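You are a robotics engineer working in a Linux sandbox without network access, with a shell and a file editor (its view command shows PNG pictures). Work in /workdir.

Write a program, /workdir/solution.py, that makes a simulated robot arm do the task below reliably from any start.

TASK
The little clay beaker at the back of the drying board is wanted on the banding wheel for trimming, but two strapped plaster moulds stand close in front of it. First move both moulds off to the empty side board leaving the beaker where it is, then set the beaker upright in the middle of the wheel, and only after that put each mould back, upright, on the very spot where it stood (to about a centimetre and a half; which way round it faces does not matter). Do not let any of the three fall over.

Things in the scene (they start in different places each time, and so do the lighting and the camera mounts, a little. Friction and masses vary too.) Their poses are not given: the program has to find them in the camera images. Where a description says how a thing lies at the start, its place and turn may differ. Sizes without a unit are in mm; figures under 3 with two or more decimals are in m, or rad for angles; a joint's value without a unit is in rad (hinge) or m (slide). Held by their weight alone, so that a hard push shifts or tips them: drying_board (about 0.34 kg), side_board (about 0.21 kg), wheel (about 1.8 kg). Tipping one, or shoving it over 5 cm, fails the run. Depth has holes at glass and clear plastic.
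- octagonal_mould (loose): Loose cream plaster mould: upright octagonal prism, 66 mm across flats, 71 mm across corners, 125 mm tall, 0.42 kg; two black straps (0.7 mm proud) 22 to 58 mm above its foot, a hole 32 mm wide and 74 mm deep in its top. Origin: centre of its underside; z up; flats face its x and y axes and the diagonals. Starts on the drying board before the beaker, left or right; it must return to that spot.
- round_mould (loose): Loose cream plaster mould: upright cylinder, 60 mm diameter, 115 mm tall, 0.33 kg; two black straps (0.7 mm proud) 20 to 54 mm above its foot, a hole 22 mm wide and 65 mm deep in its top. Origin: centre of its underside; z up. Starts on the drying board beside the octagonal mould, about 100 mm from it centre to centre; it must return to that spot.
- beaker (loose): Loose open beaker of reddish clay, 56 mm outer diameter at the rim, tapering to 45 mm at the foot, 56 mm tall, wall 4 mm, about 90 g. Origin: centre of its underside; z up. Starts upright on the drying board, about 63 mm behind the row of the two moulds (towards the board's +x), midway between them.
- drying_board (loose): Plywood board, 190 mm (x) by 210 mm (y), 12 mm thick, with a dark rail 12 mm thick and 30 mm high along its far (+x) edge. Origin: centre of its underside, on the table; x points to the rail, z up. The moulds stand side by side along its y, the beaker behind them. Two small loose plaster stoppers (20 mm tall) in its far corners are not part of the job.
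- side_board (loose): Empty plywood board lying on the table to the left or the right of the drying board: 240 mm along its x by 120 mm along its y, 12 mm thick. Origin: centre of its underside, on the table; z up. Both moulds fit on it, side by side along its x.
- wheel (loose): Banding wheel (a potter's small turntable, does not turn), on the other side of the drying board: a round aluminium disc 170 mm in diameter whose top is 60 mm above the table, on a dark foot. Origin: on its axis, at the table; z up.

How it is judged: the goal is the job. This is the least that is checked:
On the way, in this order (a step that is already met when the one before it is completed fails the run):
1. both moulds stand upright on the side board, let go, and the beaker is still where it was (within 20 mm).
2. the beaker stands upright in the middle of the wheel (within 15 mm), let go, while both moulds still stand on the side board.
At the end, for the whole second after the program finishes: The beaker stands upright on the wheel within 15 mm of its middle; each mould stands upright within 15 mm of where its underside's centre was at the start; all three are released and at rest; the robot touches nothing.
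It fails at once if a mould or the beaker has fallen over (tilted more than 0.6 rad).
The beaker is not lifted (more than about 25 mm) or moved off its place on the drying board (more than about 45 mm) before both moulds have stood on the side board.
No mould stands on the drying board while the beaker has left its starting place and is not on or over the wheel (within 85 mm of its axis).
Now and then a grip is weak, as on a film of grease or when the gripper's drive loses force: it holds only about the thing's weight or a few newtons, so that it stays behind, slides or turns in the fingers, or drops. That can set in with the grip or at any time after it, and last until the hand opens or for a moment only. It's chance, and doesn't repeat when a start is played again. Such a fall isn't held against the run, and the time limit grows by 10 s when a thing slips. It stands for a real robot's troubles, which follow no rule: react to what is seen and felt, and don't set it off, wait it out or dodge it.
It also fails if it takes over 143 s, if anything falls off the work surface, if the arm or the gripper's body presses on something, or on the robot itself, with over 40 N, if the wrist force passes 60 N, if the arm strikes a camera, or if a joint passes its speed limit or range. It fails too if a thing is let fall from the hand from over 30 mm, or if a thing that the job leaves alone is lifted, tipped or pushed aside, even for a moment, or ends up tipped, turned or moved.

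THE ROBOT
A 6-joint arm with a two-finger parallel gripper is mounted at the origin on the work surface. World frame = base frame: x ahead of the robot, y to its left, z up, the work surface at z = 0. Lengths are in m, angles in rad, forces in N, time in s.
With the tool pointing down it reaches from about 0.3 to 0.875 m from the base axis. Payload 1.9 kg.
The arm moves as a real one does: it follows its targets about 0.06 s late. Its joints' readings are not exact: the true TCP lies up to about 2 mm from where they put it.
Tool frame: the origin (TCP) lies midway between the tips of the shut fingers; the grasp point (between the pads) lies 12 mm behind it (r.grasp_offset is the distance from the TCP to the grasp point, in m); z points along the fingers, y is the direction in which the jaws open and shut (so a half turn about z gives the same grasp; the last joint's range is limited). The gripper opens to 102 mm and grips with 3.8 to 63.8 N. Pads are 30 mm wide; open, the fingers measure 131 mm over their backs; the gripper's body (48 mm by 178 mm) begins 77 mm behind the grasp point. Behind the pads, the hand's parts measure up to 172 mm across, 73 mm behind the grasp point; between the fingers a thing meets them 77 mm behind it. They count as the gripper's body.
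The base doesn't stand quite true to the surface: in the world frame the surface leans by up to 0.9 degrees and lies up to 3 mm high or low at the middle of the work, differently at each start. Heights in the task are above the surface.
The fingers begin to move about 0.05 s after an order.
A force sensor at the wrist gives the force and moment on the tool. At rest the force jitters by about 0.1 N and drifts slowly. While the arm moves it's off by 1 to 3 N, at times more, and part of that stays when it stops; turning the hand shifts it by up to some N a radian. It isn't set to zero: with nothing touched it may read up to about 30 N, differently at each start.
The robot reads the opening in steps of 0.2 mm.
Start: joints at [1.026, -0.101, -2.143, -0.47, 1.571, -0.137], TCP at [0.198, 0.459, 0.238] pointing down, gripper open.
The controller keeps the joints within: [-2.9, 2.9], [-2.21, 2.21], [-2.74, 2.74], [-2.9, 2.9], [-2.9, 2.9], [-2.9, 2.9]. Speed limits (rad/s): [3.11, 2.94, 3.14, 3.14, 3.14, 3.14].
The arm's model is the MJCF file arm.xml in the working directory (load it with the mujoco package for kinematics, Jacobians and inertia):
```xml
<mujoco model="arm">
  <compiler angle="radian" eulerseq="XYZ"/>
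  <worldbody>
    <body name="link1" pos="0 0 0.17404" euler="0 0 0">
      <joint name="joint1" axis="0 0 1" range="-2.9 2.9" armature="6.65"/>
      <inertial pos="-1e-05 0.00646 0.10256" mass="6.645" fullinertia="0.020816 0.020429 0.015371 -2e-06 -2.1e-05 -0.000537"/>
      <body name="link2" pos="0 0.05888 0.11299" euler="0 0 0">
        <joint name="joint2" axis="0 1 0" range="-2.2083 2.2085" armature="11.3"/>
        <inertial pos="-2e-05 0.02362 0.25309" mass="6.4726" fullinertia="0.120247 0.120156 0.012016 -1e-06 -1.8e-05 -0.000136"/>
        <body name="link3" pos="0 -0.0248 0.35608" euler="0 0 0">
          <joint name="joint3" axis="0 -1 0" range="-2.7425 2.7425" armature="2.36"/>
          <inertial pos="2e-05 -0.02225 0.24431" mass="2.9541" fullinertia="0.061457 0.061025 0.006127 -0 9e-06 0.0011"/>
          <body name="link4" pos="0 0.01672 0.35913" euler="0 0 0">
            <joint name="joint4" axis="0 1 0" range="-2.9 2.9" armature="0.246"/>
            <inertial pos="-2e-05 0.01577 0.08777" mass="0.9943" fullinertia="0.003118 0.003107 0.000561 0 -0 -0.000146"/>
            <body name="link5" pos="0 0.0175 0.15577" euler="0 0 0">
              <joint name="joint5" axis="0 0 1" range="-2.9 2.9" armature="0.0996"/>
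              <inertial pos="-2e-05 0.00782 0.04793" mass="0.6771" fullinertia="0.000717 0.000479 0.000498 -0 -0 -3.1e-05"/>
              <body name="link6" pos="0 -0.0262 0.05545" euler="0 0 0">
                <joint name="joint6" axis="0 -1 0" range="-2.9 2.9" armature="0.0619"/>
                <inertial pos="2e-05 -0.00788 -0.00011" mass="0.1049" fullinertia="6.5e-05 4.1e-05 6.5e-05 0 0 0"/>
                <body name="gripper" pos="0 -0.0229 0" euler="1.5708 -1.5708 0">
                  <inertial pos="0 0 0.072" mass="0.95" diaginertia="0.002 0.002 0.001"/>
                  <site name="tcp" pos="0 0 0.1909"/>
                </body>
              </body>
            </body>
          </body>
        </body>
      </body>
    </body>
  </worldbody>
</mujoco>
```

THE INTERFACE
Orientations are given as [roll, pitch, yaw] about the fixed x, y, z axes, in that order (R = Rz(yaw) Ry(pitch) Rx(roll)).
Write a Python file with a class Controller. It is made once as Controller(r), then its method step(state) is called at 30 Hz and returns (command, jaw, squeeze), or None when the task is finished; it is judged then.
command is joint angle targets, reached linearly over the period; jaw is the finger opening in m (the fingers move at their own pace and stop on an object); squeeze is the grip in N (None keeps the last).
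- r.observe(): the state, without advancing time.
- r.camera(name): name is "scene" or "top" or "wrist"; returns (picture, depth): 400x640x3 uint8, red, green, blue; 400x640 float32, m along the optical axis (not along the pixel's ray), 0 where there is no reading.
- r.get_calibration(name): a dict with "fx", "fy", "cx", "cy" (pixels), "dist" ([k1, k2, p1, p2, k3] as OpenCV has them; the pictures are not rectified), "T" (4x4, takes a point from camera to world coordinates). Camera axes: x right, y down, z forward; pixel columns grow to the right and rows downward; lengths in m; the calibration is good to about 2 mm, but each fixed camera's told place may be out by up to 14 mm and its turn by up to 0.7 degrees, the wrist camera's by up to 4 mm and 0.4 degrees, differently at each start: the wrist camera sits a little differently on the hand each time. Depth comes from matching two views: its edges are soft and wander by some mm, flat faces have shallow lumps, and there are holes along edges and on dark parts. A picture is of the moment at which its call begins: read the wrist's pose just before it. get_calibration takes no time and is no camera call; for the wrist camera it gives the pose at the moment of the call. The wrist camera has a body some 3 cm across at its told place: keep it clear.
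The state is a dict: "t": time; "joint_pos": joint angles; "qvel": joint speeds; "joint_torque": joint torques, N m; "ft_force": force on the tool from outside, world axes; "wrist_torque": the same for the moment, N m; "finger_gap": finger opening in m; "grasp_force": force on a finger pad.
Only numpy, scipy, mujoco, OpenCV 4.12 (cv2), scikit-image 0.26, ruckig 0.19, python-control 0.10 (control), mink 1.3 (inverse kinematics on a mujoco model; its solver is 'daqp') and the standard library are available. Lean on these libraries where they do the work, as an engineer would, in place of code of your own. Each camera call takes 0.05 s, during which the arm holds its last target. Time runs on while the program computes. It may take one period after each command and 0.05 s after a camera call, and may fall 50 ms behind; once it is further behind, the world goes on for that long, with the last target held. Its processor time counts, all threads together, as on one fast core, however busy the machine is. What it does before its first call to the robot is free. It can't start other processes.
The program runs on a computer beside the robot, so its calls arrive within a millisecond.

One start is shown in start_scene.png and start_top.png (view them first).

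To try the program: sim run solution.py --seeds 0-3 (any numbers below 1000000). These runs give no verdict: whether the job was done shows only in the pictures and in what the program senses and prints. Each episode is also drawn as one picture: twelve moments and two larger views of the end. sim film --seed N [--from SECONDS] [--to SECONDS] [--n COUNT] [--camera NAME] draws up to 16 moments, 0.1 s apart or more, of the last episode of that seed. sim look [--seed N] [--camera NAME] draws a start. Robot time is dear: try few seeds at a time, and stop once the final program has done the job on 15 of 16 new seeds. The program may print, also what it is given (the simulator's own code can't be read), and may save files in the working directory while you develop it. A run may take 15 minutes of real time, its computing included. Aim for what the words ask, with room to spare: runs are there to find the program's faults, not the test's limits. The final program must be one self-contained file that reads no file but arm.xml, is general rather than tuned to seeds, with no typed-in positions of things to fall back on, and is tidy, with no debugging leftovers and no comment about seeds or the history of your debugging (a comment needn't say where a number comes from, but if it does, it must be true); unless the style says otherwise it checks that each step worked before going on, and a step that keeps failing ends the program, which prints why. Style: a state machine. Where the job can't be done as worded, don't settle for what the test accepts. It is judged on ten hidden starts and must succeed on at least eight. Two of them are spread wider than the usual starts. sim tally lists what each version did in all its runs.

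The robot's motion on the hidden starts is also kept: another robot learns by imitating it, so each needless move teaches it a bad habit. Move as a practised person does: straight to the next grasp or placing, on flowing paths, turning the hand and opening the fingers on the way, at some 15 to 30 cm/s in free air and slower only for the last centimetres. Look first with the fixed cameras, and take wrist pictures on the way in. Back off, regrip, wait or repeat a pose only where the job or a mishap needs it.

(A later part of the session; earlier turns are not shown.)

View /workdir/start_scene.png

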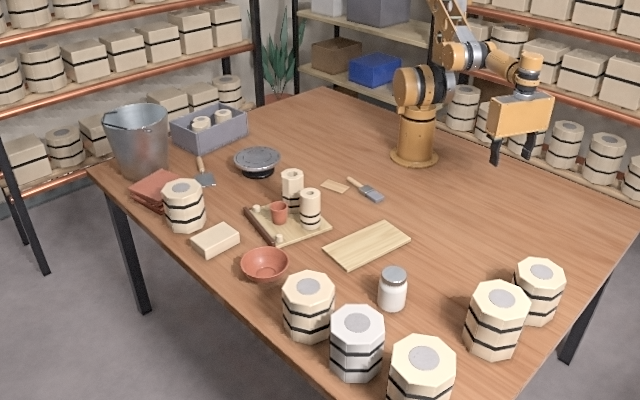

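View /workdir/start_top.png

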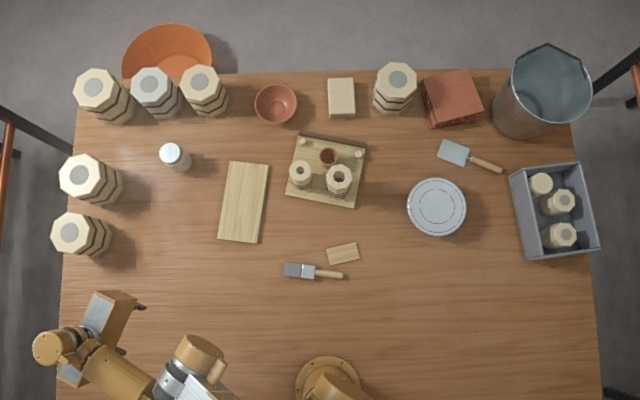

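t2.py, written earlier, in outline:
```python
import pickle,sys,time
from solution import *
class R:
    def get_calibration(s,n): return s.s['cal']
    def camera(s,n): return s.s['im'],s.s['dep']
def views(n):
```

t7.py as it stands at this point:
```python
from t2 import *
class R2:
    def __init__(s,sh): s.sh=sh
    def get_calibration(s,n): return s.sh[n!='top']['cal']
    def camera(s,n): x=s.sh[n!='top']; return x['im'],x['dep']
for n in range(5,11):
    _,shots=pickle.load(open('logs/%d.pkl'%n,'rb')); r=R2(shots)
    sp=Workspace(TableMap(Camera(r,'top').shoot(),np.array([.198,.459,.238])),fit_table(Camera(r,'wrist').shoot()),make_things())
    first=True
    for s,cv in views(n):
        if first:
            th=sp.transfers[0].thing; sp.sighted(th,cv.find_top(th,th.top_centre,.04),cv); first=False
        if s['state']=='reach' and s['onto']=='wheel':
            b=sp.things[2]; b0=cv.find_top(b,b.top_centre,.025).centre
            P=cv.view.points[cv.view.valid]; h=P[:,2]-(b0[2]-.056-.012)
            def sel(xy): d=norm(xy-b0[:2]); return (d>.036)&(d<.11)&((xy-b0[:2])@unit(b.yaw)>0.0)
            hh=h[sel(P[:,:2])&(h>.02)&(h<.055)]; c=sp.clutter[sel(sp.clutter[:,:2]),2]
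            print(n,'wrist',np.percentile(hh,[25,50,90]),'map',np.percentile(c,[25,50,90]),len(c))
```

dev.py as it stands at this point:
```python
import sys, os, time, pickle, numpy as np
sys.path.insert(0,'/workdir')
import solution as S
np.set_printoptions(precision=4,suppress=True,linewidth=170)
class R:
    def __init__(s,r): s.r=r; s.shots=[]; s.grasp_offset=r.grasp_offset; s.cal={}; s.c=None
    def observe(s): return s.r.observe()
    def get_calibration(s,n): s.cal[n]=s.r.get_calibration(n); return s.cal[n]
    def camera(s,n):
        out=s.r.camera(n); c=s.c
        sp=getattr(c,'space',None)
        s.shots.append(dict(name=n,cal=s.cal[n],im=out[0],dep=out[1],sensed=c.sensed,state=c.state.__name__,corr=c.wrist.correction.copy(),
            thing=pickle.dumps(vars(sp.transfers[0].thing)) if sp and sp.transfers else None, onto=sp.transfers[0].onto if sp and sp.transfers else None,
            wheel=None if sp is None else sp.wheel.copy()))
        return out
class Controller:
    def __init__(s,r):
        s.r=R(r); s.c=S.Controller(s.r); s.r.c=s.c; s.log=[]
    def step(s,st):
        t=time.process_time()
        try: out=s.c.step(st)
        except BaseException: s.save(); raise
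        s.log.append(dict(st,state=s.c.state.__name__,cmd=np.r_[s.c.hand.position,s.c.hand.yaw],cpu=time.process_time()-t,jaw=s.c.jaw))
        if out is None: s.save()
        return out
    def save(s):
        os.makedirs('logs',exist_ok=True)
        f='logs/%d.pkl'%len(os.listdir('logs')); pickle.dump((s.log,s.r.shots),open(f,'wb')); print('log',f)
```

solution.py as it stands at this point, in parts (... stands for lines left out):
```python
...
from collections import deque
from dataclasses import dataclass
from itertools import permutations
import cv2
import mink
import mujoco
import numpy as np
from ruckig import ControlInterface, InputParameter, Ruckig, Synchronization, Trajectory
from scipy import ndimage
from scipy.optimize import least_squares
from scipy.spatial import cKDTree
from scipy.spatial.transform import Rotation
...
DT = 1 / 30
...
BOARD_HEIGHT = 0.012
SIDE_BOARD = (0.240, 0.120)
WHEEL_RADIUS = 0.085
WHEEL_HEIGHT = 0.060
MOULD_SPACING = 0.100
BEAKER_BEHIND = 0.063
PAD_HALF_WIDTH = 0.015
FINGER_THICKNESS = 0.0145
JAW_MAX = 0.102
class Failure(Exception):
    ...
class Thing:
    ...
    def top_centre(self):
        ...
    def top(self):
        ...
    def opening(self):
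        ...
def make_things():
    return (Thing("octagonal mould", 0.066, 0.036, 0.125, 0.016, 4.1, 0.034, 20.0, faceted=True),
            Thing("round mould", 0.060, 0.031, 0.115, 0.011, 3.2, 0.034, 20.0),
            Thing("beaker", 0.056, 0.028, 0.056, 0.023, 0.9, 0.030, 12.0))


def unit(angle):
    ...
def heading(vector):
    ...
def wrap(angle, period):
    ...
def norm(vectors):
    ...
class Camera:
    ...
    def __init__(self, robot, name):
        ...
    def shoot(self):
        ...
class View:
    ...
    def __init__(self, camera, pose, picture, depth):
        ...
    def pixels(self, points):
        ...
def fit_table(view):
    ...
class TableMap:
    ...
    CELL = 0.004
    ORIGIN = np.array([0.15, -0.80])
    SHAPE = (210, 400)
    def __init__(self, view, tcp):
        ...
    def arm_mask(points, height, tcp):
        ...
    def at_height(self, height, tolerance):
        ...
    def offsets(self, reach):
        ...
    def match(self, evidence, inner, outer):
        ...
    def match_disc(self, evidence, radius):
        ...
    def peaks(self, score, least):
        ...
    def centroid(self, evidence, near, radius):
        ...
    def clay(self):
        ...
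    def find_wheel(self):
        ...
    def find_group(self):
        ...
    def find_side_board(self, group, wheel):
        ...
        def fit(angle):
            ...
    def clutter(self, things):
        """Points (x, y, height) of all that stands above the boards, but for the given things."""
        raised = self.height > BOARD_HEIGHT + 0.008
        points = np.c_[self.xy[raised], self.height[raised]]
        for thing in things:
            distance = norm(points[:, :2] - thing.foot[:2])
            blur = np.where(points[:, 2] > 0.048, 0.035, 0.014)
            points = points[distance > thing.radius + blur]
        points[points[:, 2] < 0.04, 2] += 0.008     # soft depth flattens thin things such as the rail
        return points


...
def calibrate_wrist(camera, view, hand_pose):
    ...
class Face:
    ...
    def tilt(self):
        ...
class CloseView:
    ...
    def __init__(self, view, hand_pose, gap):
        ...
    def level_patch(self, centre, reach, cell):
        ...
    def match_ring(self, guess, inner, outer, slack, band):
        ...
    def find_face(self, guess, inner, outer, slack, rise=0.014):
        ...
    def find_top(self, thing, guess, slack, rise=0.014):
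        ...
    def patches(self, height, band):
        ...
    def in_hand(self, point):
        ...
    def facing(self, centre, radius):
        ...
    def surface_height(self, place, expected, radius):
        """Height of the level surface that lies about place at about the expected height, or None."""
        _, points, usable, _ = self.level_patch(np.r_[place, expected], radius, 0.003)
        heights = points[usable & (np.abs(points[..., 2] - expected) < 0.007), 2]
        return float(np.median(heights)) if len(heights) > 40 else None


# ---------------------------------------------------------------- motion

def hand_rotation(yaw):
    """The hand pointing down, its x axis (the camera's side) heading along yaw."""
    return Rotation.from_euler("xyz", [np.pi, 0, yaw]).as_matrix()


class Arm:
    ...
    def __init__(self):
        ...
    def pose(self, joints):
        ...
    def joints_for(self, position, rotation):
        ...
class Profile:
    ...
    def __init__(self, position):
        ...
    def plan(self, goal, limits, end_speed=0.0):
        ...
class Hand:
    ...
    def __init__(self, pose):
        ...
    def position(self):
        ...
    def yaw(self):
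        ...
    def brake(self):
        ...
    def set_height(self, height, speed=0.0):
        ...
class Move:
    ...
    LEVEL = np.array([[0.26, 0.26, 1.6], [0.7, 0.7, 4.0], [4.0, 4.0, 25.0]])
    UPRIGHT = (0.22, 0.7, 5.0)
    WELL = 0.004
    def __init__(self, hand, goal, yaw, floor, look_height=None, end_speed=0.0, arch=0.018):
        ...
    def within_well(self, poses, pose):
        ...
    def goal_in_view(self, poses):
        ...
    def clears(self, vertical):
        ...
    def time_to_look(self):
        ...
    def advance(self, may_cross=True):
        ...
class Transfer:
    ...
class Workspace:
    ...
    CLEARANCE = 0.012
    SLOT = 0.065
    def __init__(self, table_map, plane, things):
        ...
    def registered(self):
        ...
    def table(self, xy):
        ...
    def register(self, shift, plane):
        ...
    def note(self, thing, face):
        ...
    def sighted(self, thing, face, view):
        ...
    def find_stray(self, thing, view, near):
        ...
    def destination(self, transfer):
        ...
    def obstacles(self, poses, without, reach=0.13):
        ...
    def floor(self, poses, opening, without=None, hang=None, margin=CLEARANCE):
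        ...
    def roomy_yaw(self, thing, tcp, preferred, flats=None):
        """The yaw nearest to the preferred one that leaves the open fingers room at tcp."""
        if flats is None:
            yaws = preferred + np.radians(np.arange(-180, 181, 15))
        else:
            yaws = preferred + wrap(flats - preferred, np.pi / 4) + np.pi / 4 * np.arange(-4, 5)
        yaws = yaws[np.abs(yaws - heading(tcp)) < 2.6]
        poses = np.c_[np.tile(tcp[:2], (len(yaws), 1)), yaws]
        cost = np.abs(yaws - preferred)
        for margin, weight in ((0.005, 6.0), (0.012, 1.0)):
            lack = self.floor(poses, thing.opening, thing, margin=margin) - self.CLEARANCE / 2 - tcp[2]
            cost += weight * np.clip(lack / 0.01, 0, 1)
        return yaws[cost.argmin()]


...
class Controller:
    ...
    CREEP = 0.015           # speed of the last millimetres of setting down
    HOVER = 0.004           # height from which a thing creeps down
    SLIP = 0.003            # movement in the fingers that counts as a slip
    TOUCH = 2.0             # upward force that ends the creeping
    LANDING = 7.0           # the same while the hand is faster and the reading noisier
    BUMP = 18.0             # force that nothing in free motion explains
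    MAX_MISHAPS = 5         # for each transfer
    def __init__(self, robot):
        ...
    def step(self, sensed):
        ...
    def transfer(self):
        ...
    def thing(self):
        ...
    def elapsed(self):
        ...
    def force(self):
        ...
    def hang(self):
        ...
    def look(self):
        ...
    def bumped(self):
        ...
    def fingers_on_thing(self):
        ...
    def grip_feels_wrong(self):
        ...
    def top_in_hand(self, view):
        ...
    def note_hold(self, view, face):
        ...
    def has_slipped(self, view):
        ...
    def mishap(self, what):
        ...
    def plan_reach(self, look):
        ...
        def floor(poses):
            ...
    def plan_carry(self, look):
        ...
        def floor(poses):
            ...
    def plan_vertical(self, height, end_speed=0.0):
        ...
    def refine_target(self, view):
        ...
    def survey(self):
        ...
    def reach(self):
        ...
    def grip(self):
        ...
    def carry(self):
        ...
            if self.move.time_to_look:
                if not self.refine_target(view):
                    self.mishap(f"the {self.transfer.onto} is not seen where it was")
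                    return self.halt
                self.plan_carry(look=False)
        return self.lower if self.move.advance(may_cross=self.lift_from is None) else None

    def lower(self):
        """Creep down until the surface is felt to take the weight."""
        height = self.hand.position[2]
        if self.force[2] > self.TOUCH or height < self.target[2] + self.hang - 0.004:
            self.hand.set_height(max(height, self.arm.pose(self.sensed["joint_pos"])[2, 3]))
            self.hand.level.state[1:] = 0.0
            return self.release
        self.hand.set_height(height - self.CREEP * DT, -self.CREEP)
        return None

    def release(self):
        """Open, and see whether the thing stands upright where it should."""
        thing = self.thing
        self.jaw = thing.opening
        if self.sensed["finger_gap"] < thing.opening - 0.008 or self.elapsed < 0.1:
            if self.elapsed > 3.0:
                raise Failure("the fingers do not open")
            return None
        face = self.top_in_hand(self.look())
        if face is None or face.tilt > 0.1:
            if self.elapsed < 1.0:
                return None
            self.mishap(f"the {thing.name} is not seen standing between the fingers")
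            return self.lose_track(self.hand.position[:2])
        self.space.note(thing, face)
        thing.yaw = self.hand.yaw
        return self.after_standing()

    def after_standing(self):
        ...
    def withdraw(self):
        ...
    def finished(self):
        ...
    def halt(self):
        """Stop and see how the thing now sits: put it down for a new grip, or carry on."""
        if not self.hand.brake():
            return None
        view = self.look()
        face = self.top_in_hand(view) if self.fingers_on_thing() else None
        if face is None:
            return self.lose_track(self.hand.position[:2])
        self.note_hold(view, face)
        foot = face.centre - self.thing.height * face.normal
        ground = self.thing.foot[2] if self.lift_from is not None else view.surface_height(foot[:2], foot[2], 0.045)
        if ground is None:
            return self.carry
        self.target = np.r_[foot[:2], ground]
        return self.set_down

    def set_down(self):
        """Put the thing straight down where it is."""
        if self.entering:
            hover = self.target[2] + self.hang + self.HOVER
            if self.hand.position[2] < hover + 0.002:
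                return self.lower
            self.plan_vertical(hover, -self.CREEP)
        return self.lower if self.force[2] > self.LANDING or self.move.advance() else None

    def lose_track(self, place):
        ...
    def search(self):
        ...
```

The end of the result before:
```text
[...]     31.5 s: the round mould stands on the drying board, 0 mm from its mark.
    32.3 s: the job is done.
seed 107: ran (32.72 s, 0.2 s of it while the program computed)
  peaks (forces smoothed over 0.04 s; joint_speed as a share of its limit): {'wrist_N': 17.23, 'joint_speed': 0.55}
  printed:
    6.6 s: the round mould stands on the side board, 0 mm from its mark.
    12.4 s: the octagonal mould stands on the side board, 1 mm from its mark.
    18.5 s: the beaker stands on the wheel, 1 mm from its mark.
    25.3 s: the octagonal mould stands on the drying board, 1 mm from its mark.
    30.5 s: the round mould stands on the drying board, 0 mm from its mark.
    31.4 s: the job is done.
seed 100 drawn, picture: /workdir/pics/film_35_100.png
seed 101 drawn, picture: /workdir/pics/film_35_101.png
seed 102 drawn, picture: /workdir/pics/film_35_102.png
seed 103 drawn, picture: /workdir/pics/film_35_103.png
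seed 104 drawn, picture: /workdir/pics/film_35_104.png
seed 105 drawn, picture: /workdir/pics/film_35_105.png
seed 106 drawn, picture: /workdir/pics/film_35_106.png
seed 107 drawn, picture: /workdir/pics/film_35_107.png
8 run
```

```bash
cd /workdir; sim film --seed 104 --from 15 --to 20.5 --n 16 --camera wrist; sim run solution.py --seeds 108-115
```

View /workdir/pics/part_3_104.png

```text
picture: /workdir/pics/part_3_104.png
seed 108: ran (33.37 s, 0.22 s of it while the program computed)
  peaks (forces smoothed over 0.04 s; joint_speed as a share of its limit): {'wrist_N': 14.53, 'joint_speed': 0.39}
  printed:
    6.8 s: the round mould stands on the side board, 1 mm from its mark.
    12.8 s: the octagonal mould stands on the side board, 1 mm from its mark.
    18.6 s: the beaker stands on the wheel, 1 mm from its mark.
    25.6 s: the octagonal mould stands on the drying board, 1 mm from its mark.
    31.2 s: the round mould stands on the drying board, 1 mm from its mark.
    32.0 s: the job is done.
seed 109: ran (31.32 s, 0.23 s of it while the program computed)
  peaks (forces smoothed over 0.04 s; joint_speed as a share of its limit): {'wrist_N': 10.85, 'joint_speed': 0.22}
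  printed:
    6.5 s: the octagonal mould stands on the side board, 1 mm from its mark.
    12.1 s: the round mould stands on the side board, 0 mm from its mark.
    17.9 s: the beaker stands on the wheel, 0 mm from its mark.
    24.2 s: the round mould stands on the drying board, 1 mm from its mark.
    29.2 s: the octagonal mould stands on the drying board, 0 mm from its mark.
    30.0 s: the job is done.
seed 110: ran (33.03 s, 0.23 s of it while the program computed)
  peaks (forces smoothed over 0.04 s; joint_speed as a share of its limit): {'wrist_N': 14.46, 'joint_speed': 0.33}
  printed:
    6.0 s: the round mould stands on the side board, 1 mm from its mark.
    12.1 s: the octagonal mould stands on the side board, 1 mm from its mark.
    18.2 s: the beaker stands on the wheel, 1 mm from its mark.
    25.2 s: the octagonal mould stands on the drying board, 1 mm from its mark.
    30.8 s: the round mould stands on the drying board, 1 mm from its mark.
    31.7 s: the job is done.
seed 111: ran (33.06 s, 0.23 s of it while the program computed)
  peaks (forces smoothed over 0.04 s; joint_speed as a share of its limit): {'wrist_N': 12.05, 'joint_speed': 0.28}
  printed:
    6.8 s: the octagonal mould stands on the side board, 1 mm from its mark.
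    12.9 s: the round mould stands on the side board, 0 mm from its mark.
    18.5 s: the beaker stands on the wheel, 1 mm from its mark.
    25.3 s: the round mould stands on the drying board, 1 mm from its mark.
    30.9 s: the octagonal mould stands on the drying board, 1 mm from its mark.
    31.7 s: the job is done.
seed 112: ran (32.09 s, 0.21 s of it while the program computed)
  peaks (forces smoothed over 0.04 s; joint_speed as a share of its limit): {'wrist_N': 13.34, 'joint_speed': 0.34}
  printed:
    5.6 s: the octagonal mould stands on the side board, 1 mm from its mark.
    11.0 s: the round mould stands on the side board, 1 mm from its mark.
    14.1 s: the beaker slips in the fingers.
    18.4 s: the beaker stands on the wheel, 1 mm from its mark.
    25.0 s: the round mould stands on the drying board, 1 mm from its mark.
    29.9 s: the octagonal mould stands on the drying board, 1 mm from its mark.
    30.7 s: the job is done.
seed 113: ran (31.53 s, 0.2 s of it while the program computed)
  peaks (forces smoothed over 0.04 s; joint_speed as a share of its limit): {'wrist_N': 16.38, 'joint_speed': 0.47}
  printed:
    6.3 s: the octagonal mould stands on the side board, 1 mm from its mark.
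    11.7 s: the round mould stands on the side board, 3 mm from its mark.
    17.8 s: the beaker stands on the wheel, 1 mm from its mark.
    24.3 s: the round mould stands on the drying board, 0 mm from its mark.
    29.3 s: the octagonal mould stands on the drying board, 1 mm from its mark.
    30.2 s: the job is done.
seed 114: ran (34.45 s, 0.22 s of it while the program computed)
  peaks (forces smoothed over 0.04 s; joint_speed as a share of its limit): {'wrist_N': 12.81, 'joint_speed': 0.32}
  printed:
    7.2 s: the octagonal mould stands on the side board, 1 mm from its mark.
    13.5 s: the round mould stands on the side board, 0 mm from its mark.
    19.3 s: the beaker stands on the wheel, 1 mm from its mark.
    26.5 s: the round mould stands on the drying board, 0 mm from its mark.
    32.2 s: the octagonal mould stands on the drying board, 1 mm from its mark.
    33.1 s: the job is done.
seed 115: ran (33.6 s, 0.22 s of it while the program computed)
  peaks (forces smoothed over 0.04 s; joint_speed as a share of its limit): {'wrist_N': 14.0, 'joint_speed': 0.29}
  printed:
    7.2 s: the octagonal mould stands on the side board, 2 mm from its mark.
    13.1 s: the round mould stands on the side board, 0 mm from its mark.
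    19.0 s: the beaker stands on the wheel, 1 mm from its mark.
    25.8 s: the round mould stands on the drying board, 1 mm from its mark.
    31.4 s: the octagonal mould stands on the drying board, 1 mm from its mark.
    32.2 s: the job is done.
seed 108 drawn, picture: /workdir/pics/film_43_108.png
seed 109 drawn, picture: /workdir/pics/film_43_109.png
seed 110 drawn, picture: /workdir/pics/film_43_110.png
seed 111 drawn, picture: /workdir/pics/film_43_111.png
seed 112 drawn, picture: /workdir/pics/film_43_112.png
seed 113 drawn, picture: /workdir/pics/film_43_113.png
seed 114 drawn, picture: /workdir/pics/film_43_114.png
seed 115 drawn, picture: /workdir/pics/film_43_115.png
8 run
```

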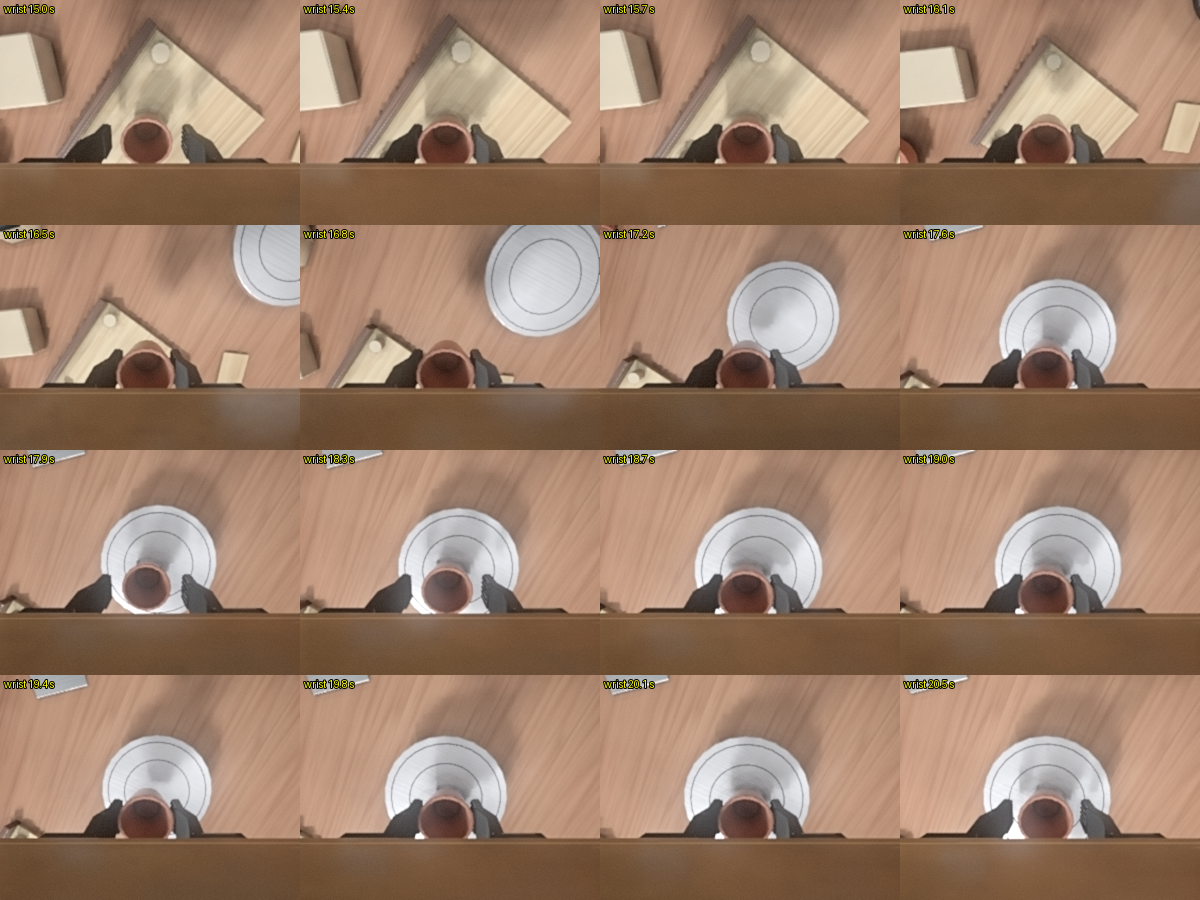

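```bash
cd /workdir; sim film --seed 104 --from 17.3 --to 18.0 --n 8 --camera scene; cat > t8.py <<'E'
from t2 import *
for n in (4,5,6,7,8,9,10,13):
  for s,cv in views(n):
    th=Thing(**pickle.loads(s['thing'])); H=cv.hand_pose
    if s['state'] not in('grip','carry','halt','release'): continue
    f=cv.find_top(th,H[:3,3]+[0,0,th.grip_depth],0.02)
    if f is None: continue
    foot=f.centre-[0,0,th.height]
    if n in(4,5) or th.name=='beaker': print(n,s['state'],th.name[:4],'foot %.4f'%foot[2],'old',cv.surface_height(foot[:2],foot[2],.045),'new',cv.ground_at(foot,th.radius) if hasattr(cv,'ground_at') else '')
E
python t8.py | grep "carry beak" | head -8
```

View /workdir/pics/film_35_104.png

```text
picture: /workdir/pics/part_4_104.png
4 carry beak foot 0.0201 old 0.02539709210395813 new 
4 carry beak foot 0.0141 old 0.011873901821672916 new 
4 carry beak foot 0.0984 old 0.10407182574272156 new 
5 carry beak foot 0.0130 old 0.010462971404194832 new 
5 carry beak foot 0.0910 old 0.09660781174898148 new 
6 carry beak foot 0.0207 old 0.016956955194473267 new 
6 carry beak foot 0.1033 old 0.10881739854812622 new 
7 carry beak foot 0.0201 old 0.01598609983921051 new
```

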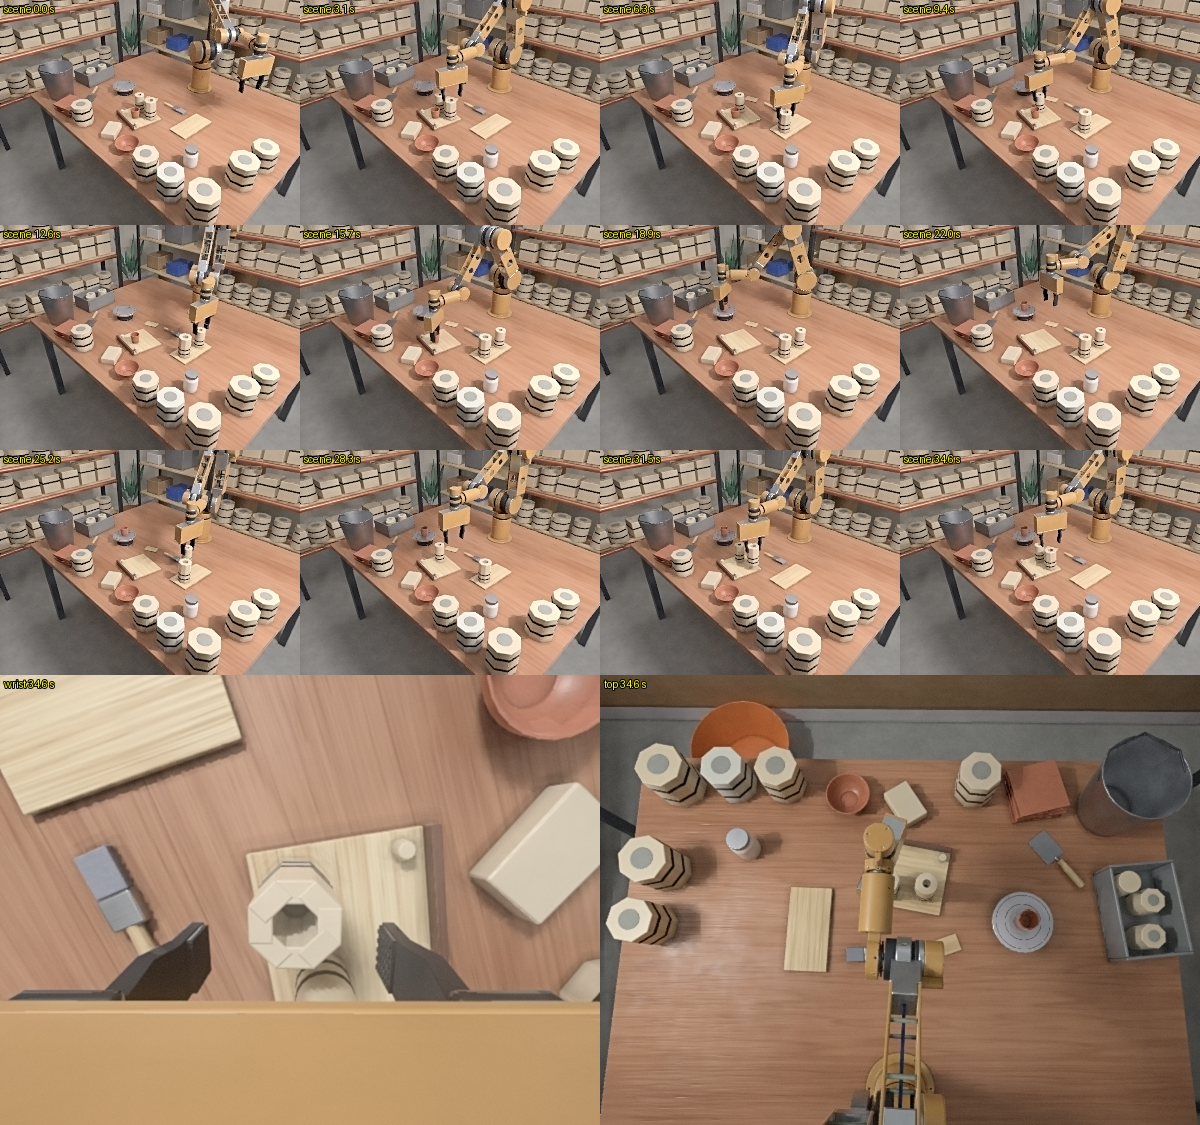

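```bash
cd /workdir; python - <<'E'
def rep(s,a,b):
    assert s.count(a)==1,a
    return s.replace(a,b)
s=open('solution.py').read()
s=rep(s,'''        return float(np.median(heights)) if len(heights) > 40 else None
''','''        return float(np.median(heights)) if len(heights) > 40 else None

    def ground_at(self, foot, radius):
        """Height of the ground round a thing's foot if the foot is on it or just above, else None."""
        grid, points, usable, _ = self.level_patch(foot, radius + 0.03, 0.002)
        beside = (norm(grid - foot) < radius + 0.03) & (norm(points[..., :2] - foot[:2]) > radius + 0.004)
        heights = points[usable & beside & (points[..., 2] < foot[2] + 0.007), 2]
        if len(heights) < 40 or np.median(heights) < foot[2] - 0.005:
            return None
        return float(np.median(heights))
''')
s=rep(s,'''        ground = self.thing.foot[2] if self.lift_from is not None else view.surface_height(foot[:2], foot[2], 0.045)
''','''        ground = self.thing.foot[2] if self.lift_from is not None else view.ground_at(foot, self.thing.radius)
''')
a=s.index("    def lower(self)");b=s.index("    def release(self)")
s=s[:a]+'''    def lower(self):
        """Creep down until the surface is felt, or else seen, to bear the thing."""
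        height = self.hand.position[2]
        touched = self.force[2] > self.TOUCH
        if not touched and height > self.target[2] + self.hang - 0.004:
            self.hand.set_height(height - self.CREEP * DT, -self.CREEP)
            return None
        self.hand.set_height(max(height, self.arm.pose(self.sensed["joint_pos"])[2, 3]))
        self.hand.level.state[1:] = 0.0
        if not touched:
            view = self.look()
            face = self.top_in_hand(view)
            if face is None or view.ground_at(face.centre - [0, 0, self.thing.height], self.thing.radius) is None:
                self.mishap(f"the {self.thing.name} has not touched down")
                self.lift_from = None
                return self.halt
        return self.release

'''+s[b:]
s=rep(s,'''            if self.hand.position[2] < hover + 0.002:
                return self.lower
            self.plan_vertical(hover, -self.CREEP)
        return self.lower if self.force[2] > self.LANDING or self.move.advance() else None''','''            if self.hand.position[2] < hover + 0.002:
                return self.lower
            self.plan_vertical(hover, -self.CREEP)
        return self.lower if self.force[2] > self.LANDING or self.move.advance() else None''')
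s=rep(s,"margin=margin) - self.CLEARANCE / 2 - tcp[2]","margin=margin) - self.CLEARANCE + 0.003 - tcp[2]")
s=rep(s,"0.9, 0.030, 12.0","0.9, 0.028, 12.0")
open('solution.py','w').write(s)
E
python t8.py | cut -c1-100; cat >> t7.py <<'E'
            sp.note(b,cv.find_top(b,b.top_centre,.025))
            for m in sp.things[:2]: m.foot=np.r_[sp.slots[m],0]
            print('   yaw',np.degrees([b.yaw,sp.roomy_yaw(b,b.top_centre-[0,0,.028],b.yaw)]))
E
sed -i 's/range(5,11)/(1,2,3,4,5,6,7,8,9,10,13,14)/' t7.py; python t7.py | grep yaw
```

```text
4 grip roun foot 0.0112 old 0.011271124705672264 new 0.011269181035459042
4 carry roun foot 0.0154 old 0.01127843838185072 new 0.01126081682741642
4 carry roun foot 0.0465 old None new None
4 release roun foot 0.0084 old 0.008949137292802334 new 0.008783912286162376
4 grip octa foot 0.0125 old 0.012425655499100685 new 0.011895673349499702
4 carry octa foot 0.0160 old 0.012446240521967411 new 0.011816417798399925
4 carry octa foot 0.0455 old None new None
4 release octa foot 0.0083 old 0.008658720180392265 new 0.008522110059857368
4 grip beak foot 0.0114 old 0.011871369555592537 new 0.011765556409955025
4 carry beak foot 0.0201 old 0.02539709210395813 new None
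4 halt beak foot 0.0420 old 0.04721096158027649 new None
4 release beak foot 0.0111 old 0.01188418734818697 new 0.011785888113081455
4 grip beak foot 0.0112 old 0.011913282796740532 new 0.01176423393189907
4 carry beak foot 0.0141 old 0.011873901821672916 new 0.01173335500061512
4 carry beak foot 0.0984 old 0.10407182574272156 new None
4 release beak foot 0.0621 old 0.06291098892688751 new 0.0628451257944107
4 grip octa foot 0.0086 old 0.008640122599899769 new 0.00855539832264185
4 carry octa foot 0.0108 old 0.008653029799461365 new 0.008532397449016571
4 carry octa foot 0.0496 old None new None
4 release octa foot 0.0123 old 0.012459179386496544 new 0.012074196711182594
4 grip roun foot 0.0086 old 0.008883495815098286 new 0.00880732573568821
4 carry roun foot 0.0118 old 0.0089096799492836 new 0.008847609162330627
4 carry roun foot 0.0478 old None new None
4 release roun foot 0.0109 old 0.011335575953125954 new 0.011273743584752083
5 grip roun foot 0.0108 old 0.011221712455153465 new 0.011151622980833054
5 carry roun foot 0.0149 old 0.011214972473680973 new 0.011130000464618206
5 carry roun foot 0.0511 old None new None
5 release roun foot 0.0135 old 0.013936054892838001 new 0.013765660114586353
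5 grip octa foot 0.0096 old 0.009911036118865013 new 0.009884039871394634
5 carry octa foot 0.0128 old 0.0099555728957057 new 0.009880101308226585
5 carry octa foot 0.0513 old None new None
5 release octa foot 0.0131 old 0.013739638961851597 new 0.013486315496265888
5 grip beak foot 0.0095 old 0.010452937334775925 new 0.01029345951974392
5 carry beak foot 0.0130 old 0.010462971404194832 new 0.010270094498991966
5 carry beak foot 0.0910 old 0.09660781174898148 new None
5 release beak foot 0.0531 old 0.05410774052143097 new 0.054006367921829224
5 grip octa foot 0.0132 old 0.013718180358409882 new 0.013473210856318474
5 carry octa foot 0.0158 old 0.013674179092049599 new 0.013470341451466084
5 carry octa foot 0.0462 old None new None
5 release octa foot 0.0092 old 0.009924357756972313 new 0.009833295829594135
5 grip roun foot 0.0138 old 0.013879691250622272 new 0.013772199861705303
5 carry roun foot 0.0174 old 0.01394196879118681 new 0.01379210315644741
5 carry roun foot 0.0518 old None new None
5 carry roun foot 0.0473 old None new None
5 release roun foot 0.0107 old 0.011200189590454102 new 0.011060346849262714
6 grip beak foot 0.0163 old 0.016994427889585495 new 0.01685737445950508
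6 carry beak foot 0.0207 old 0.016956955194473267 new 0.016855036839842796
6 carry beak foot 0.1033 old 0.10881739854812622 new None
6 release beak foot 0.0660 old 0.06695809960365295 new 0.06685160100460052
7 grip beak foot 0.0157 old 0.015948498621582985 new 0.01579519733786583
7 carry beak foot 0.0201 old 0.01598609983921051 new 0.01582426205277443
7 carry beak foot 0.1031 old 0.10889022797346115 new None
7 release beak foot 0.0640 old 0.06467578560113907 new 0.06452008336782455
8 grip beak foot 0.0110 old 0.011387648060917854 new 0.011247549206018448
8 carry beak foot 0.0148 old 0.011371759697794914 new 0.01122630201280117
8 carry beak foot 0.0966 old 0.10213608294725418 new None
8 release beak foot 0.0600 old 0.060502469539642334 new 0.060339778661727905
9 grip beak foot 0.0092 old 0.009420136921107769 new 0.00931556522846222
9 carry beak foot 0.0132 old 0.009458349086344242 new 0.009329326450824738
9 carry beak foot 0.0980 old 0.10362084209918976 new None
9 release beak foot 0.0604 old 0.06090613454580307 new 0.06084255129098892
10 grip beak foot 0.0111 old 0.011520704254508018 new 0.011335896328091621
10 carry beak foot 0.0166 old 0.011553118005394936 new None
10 carry beak foot 0.0990 old 0.10476598888635635 new None
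10 release beak foot 0.0623 old 0.06300180405378342 new 0.06288915872573853
13 grip beak foot 0.0075 old 0.008092254400253296 new 0.008012397214770317
13 carry beak foot 0.0072 old 0.008063645102083683 new 0.007985436357557774
13 grip beak foot 0.0081 old 0.008107340894639492 new 0.007982436567544937
13 carry beak foot 0.0139 old 0.008067967370152473 new None
13 carry beak foot 0.0943 old 0.09948509931564331 new None
13 release beak foot 0.0558 old 0.056730661541223526 new 0.05667252093553543
   yaw [  2.3819 -12.6181]
   yaw [-15.2032  -0.2032]
   yaw [ 12.4309 -32.5691]
   yaw [-5.683 -5.683]
   yaw [ -1.1758 -16.1758]
   yaw [  2.3552 -12.6448]
   yaw [-6.0571 -6.0571]
   yaw [16.3487 16.3487]
   yaw [-12.0481  17.9519]
   yaw [14.4943 44.4943]
   yaw [-15.6654 -15.6654]
   yaw [ -6.6474 -21.6474]
```

```bash
cd /workdir; cat >> t7.py <<'E'
            c=sp.clutter; d=norm(c[:,:2]-b0[:2]); k=(d<.1)&(c[:,2]>.036)
            print('   yaw-high',[(int(norm(p[:2]-b0[:2])*1e3),int(min(norm(p[:2]-h) for h in M0)*1e3),int(p[2]*1e3)) for p in c[k][::max(1,k.sum()//6)]])
E
sed -i 's/^            for m in sp.things\[:2\]/            M0=[m.foot[:2] for m in sp.things[:2]]\n&/' t7.py; python t7.py | grep yaw-
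python - <<'E'
s=open('solution.py').read()
a='''            blur = np.where(points[:, 2] > 0.048, 0.035, 0.014)
'''
assert a in s
s=s.replace(a,'''            blur = np.where(points[:, 2] > 0.032, 0.05, 0.28 * thing.height)   # depth smears behind it
''')
open('solution.py','w').write(s)
E
python t7.py | grep -v wrist
```

```text
   yaw-high [(95, 47, 38), (41, 51, 37), (85, 57, 43), (80, 58, 43), (45, 56, 41), (51, 59, 41)]
   yaw-high [(49, 47, 38), (42, 46, 40), (73, 47, 40), (75, 52, 39), (35, 50, 47), (91, 102, 37), (96, 111, 37)]
   yaw-high [(94, 68, 37), (72, 104, 36), (75, 108, 37), (80, 113, 36), (75, 112, 37), (80, 116, 36)]
   yaw-high [(58, 64, 37), (94, 68, 39)]
   yaw-high [(94, 46, 40), (89, 45, 45), (92, 48, 45)]
   yaw-high [(55, 47, 36), (51, 48, 36), (47, 50, 36), (58, 54, 36), (62, 53, 36), (63, 61, 38), (67, 60, 36), (71, 60, 38), (70, 64, 38)]
   yaw-high [(65, 128, 36), (68, 132, 36)]
   yaw-high [(83, 50, 39), (79, 48, 39), (82, 53, 37), (78, 51, 39), (82, 57, 37), (78, 55, 39), (74, 53, 42), (94, 109, 36), (90, 108, 36)]
   yaw-high [(48, 56, 37), (44, 55, 37), (93, 53, 46), (89, 55, 37), (93, 56, 44), (89, 59, 37), (93, 60, 37), (45, 66, 39), (62, 69, 39)]
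   yaw-high [(36, 55, 40), (34, 53, 40), (32, 57, 42), (40, 72, 36), (98, 136, 36)]
   yaw-high [(86, 47, 38), (74, 46, 46), (66, 50, 44), (57, 46, 40), (54, 50, 41), (70, 154, 36), (67, 152, 36), (71, 156, 36)]
   yaw-high [(99, 48, 36), (99, 52, 38), (97, 55, 38), (88, 54, 43), (87, 57, 36), (47, 59, 40)]
   yaw [2.3819 2.3819]
   yaw-high [(86, 135, 36), (89, 139, 36)]
   yaw [-15.2032 -15.2032]
   yaw-high [(95, 104, 37), (91, 102, 37), (96, 108, 37), (92, 106, 37), (96, 111, 37), (93, 109, 37), (97, 114, 36)]
   yaw [12.4309 12.4309]
   yaw-high [(94, 68, 37), (72, 104, 36), (78, 109, 36), (75, 108, 37), (72, 108, 36), (80, 113, 36), (77, 112, 37), (75, 112, 37), (72, 112, 36), (80, 116, 36), (77, 116, 36)]
   yaw [-5.683 -5.683]
   yaw-high []
   yaw [-1.1758 -1.1758]
   yaw-high []
   yaw [2.3552 2.3552]
   yaw-high []
   yaw [-6.0571 -6.0571]
   yaw-high [(65, 128, 36), (68, 132, 36)]
   yaw [16.3487 16.3487]
   yaw-high [(94, 109, 36), (90, 108, 36)]
   yaw [-12.0481 -12.0481]
   yaw-high []
   yaw [14.4943 14.4943]
   yaw-high [(98, 136, 36)]
   yaw [-15.6654 -15.6654]
   yaw-high [(70, 154, 36), (69, 154, 36), (67, 152, 36), (72, 158, 36), (71, 156, 36)]
   yaw [-6.6474 -6.6474]
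   yaw-high []
```

```bash
cd /workdir; cat > inj2.py <<'E'
import sys; sys.path.insert(0,'/workdir')
import dev, numpy as np
class Controller(dev.Controller):
    def __init__(s,r): super().__init__(r); s.todo={0:'slip',2:'slip',3:'high'}
    def step(s,st):
        out=super().step(st); c=s.c
        if out is None: return None
        k=5-len(c.space.transfers)
        if k in s.todo and c.state.__name__=='carry':
            if s.todo[k]=='slip' and c.move.progress>10: c.held[2]+=.004; del s.todo[k]; print('INJECT slip')
            elif s.todo[k]=='high' and c.move.look_at is None: c.target[2]+=.015; c.plan_carry(False); del s.todo[k]; print('INJECT high')
        return out
E
sim run inj2.py --seeds 104-104; python pl.py 15 0.2
```

View /workdir/pics/p.png

```text
seed 104: stopped at 35.68 s: the program stopped with an error, or used up its computing time (35.68 s, 0.2 s of it while the program computed)
  peaks (forces smoothed over 0.04 s; joint_speed as a share of its limit): {'wrist_N': 15.02, 'joint_speed': 0.26}
  printed:
    Traceback (most recent call last):
      File "/workdir/inj2.py", line 6, in step
        out=super().step(st); c=s.c
      File "/workdir/dev.py", line 24, in step
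        if out is None: s.save()
                        ~~~~~~^^
      File "/workdir/dev.py", line 28, in save
        f='logs/%d.pkl'%len(os.listdir('logs')); pickle.dump((s.log,s.r.shots),open(f,'wb')); print('log',f)
                                                 ~~~~~~~~~~~^^^^^^^^^^^^^^^^^^^^^^^^^^^^^^^^
    OSError: [Errno 27] File too large
    INJECT slip
    5.3 s: the octagonal mould slips in the fingers.
    6.8 s: the octagonal mould stands on the side board, 1 mm from its mark.
    12.5 s: the round mould stands on the side board, 2 mm from its mark.
    15.7 s: the beaker slips in the fingers.
    INJECT slip
    19.1 s: the beaker slips in the fingers.
    20.9 s: the beaker stands on the wheel, 1 mm from its mark.
    INJECT high
    28.0 s: the round mould has not touched down.
    29.6 s: the round mould stands on the drying board, 1 mm from its mark.
    34.8 s: the octagonal mould stands on the drying board, 0 mm from its mark.
    35.6 s: the job is done.
seed 104 drawn, picture: /workdir/pics/film_44_104.png
1 run
Traceback (most recent call last):
  File "/workdir/pl.py", line 32, in <module>
    if __name__=='__main__': plot(sys.argv[1],*map(float,sys.argv[2:]))
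                             ~~~~^^^^^^^^^^^^^^^^^^^^^^^^^^^^^^^^^^^^^^
  File "/workdir/pl.py", line 4, in plot
    log,shots=pickle.load(open('logs/%s.pkl'%n,'rb'))
              ~~~~~~~~~~~^^^^^^^^^^^^^^^^^^^^^^^^^^^^
_pickle.UnpicklingError: pickle data was truncated
```

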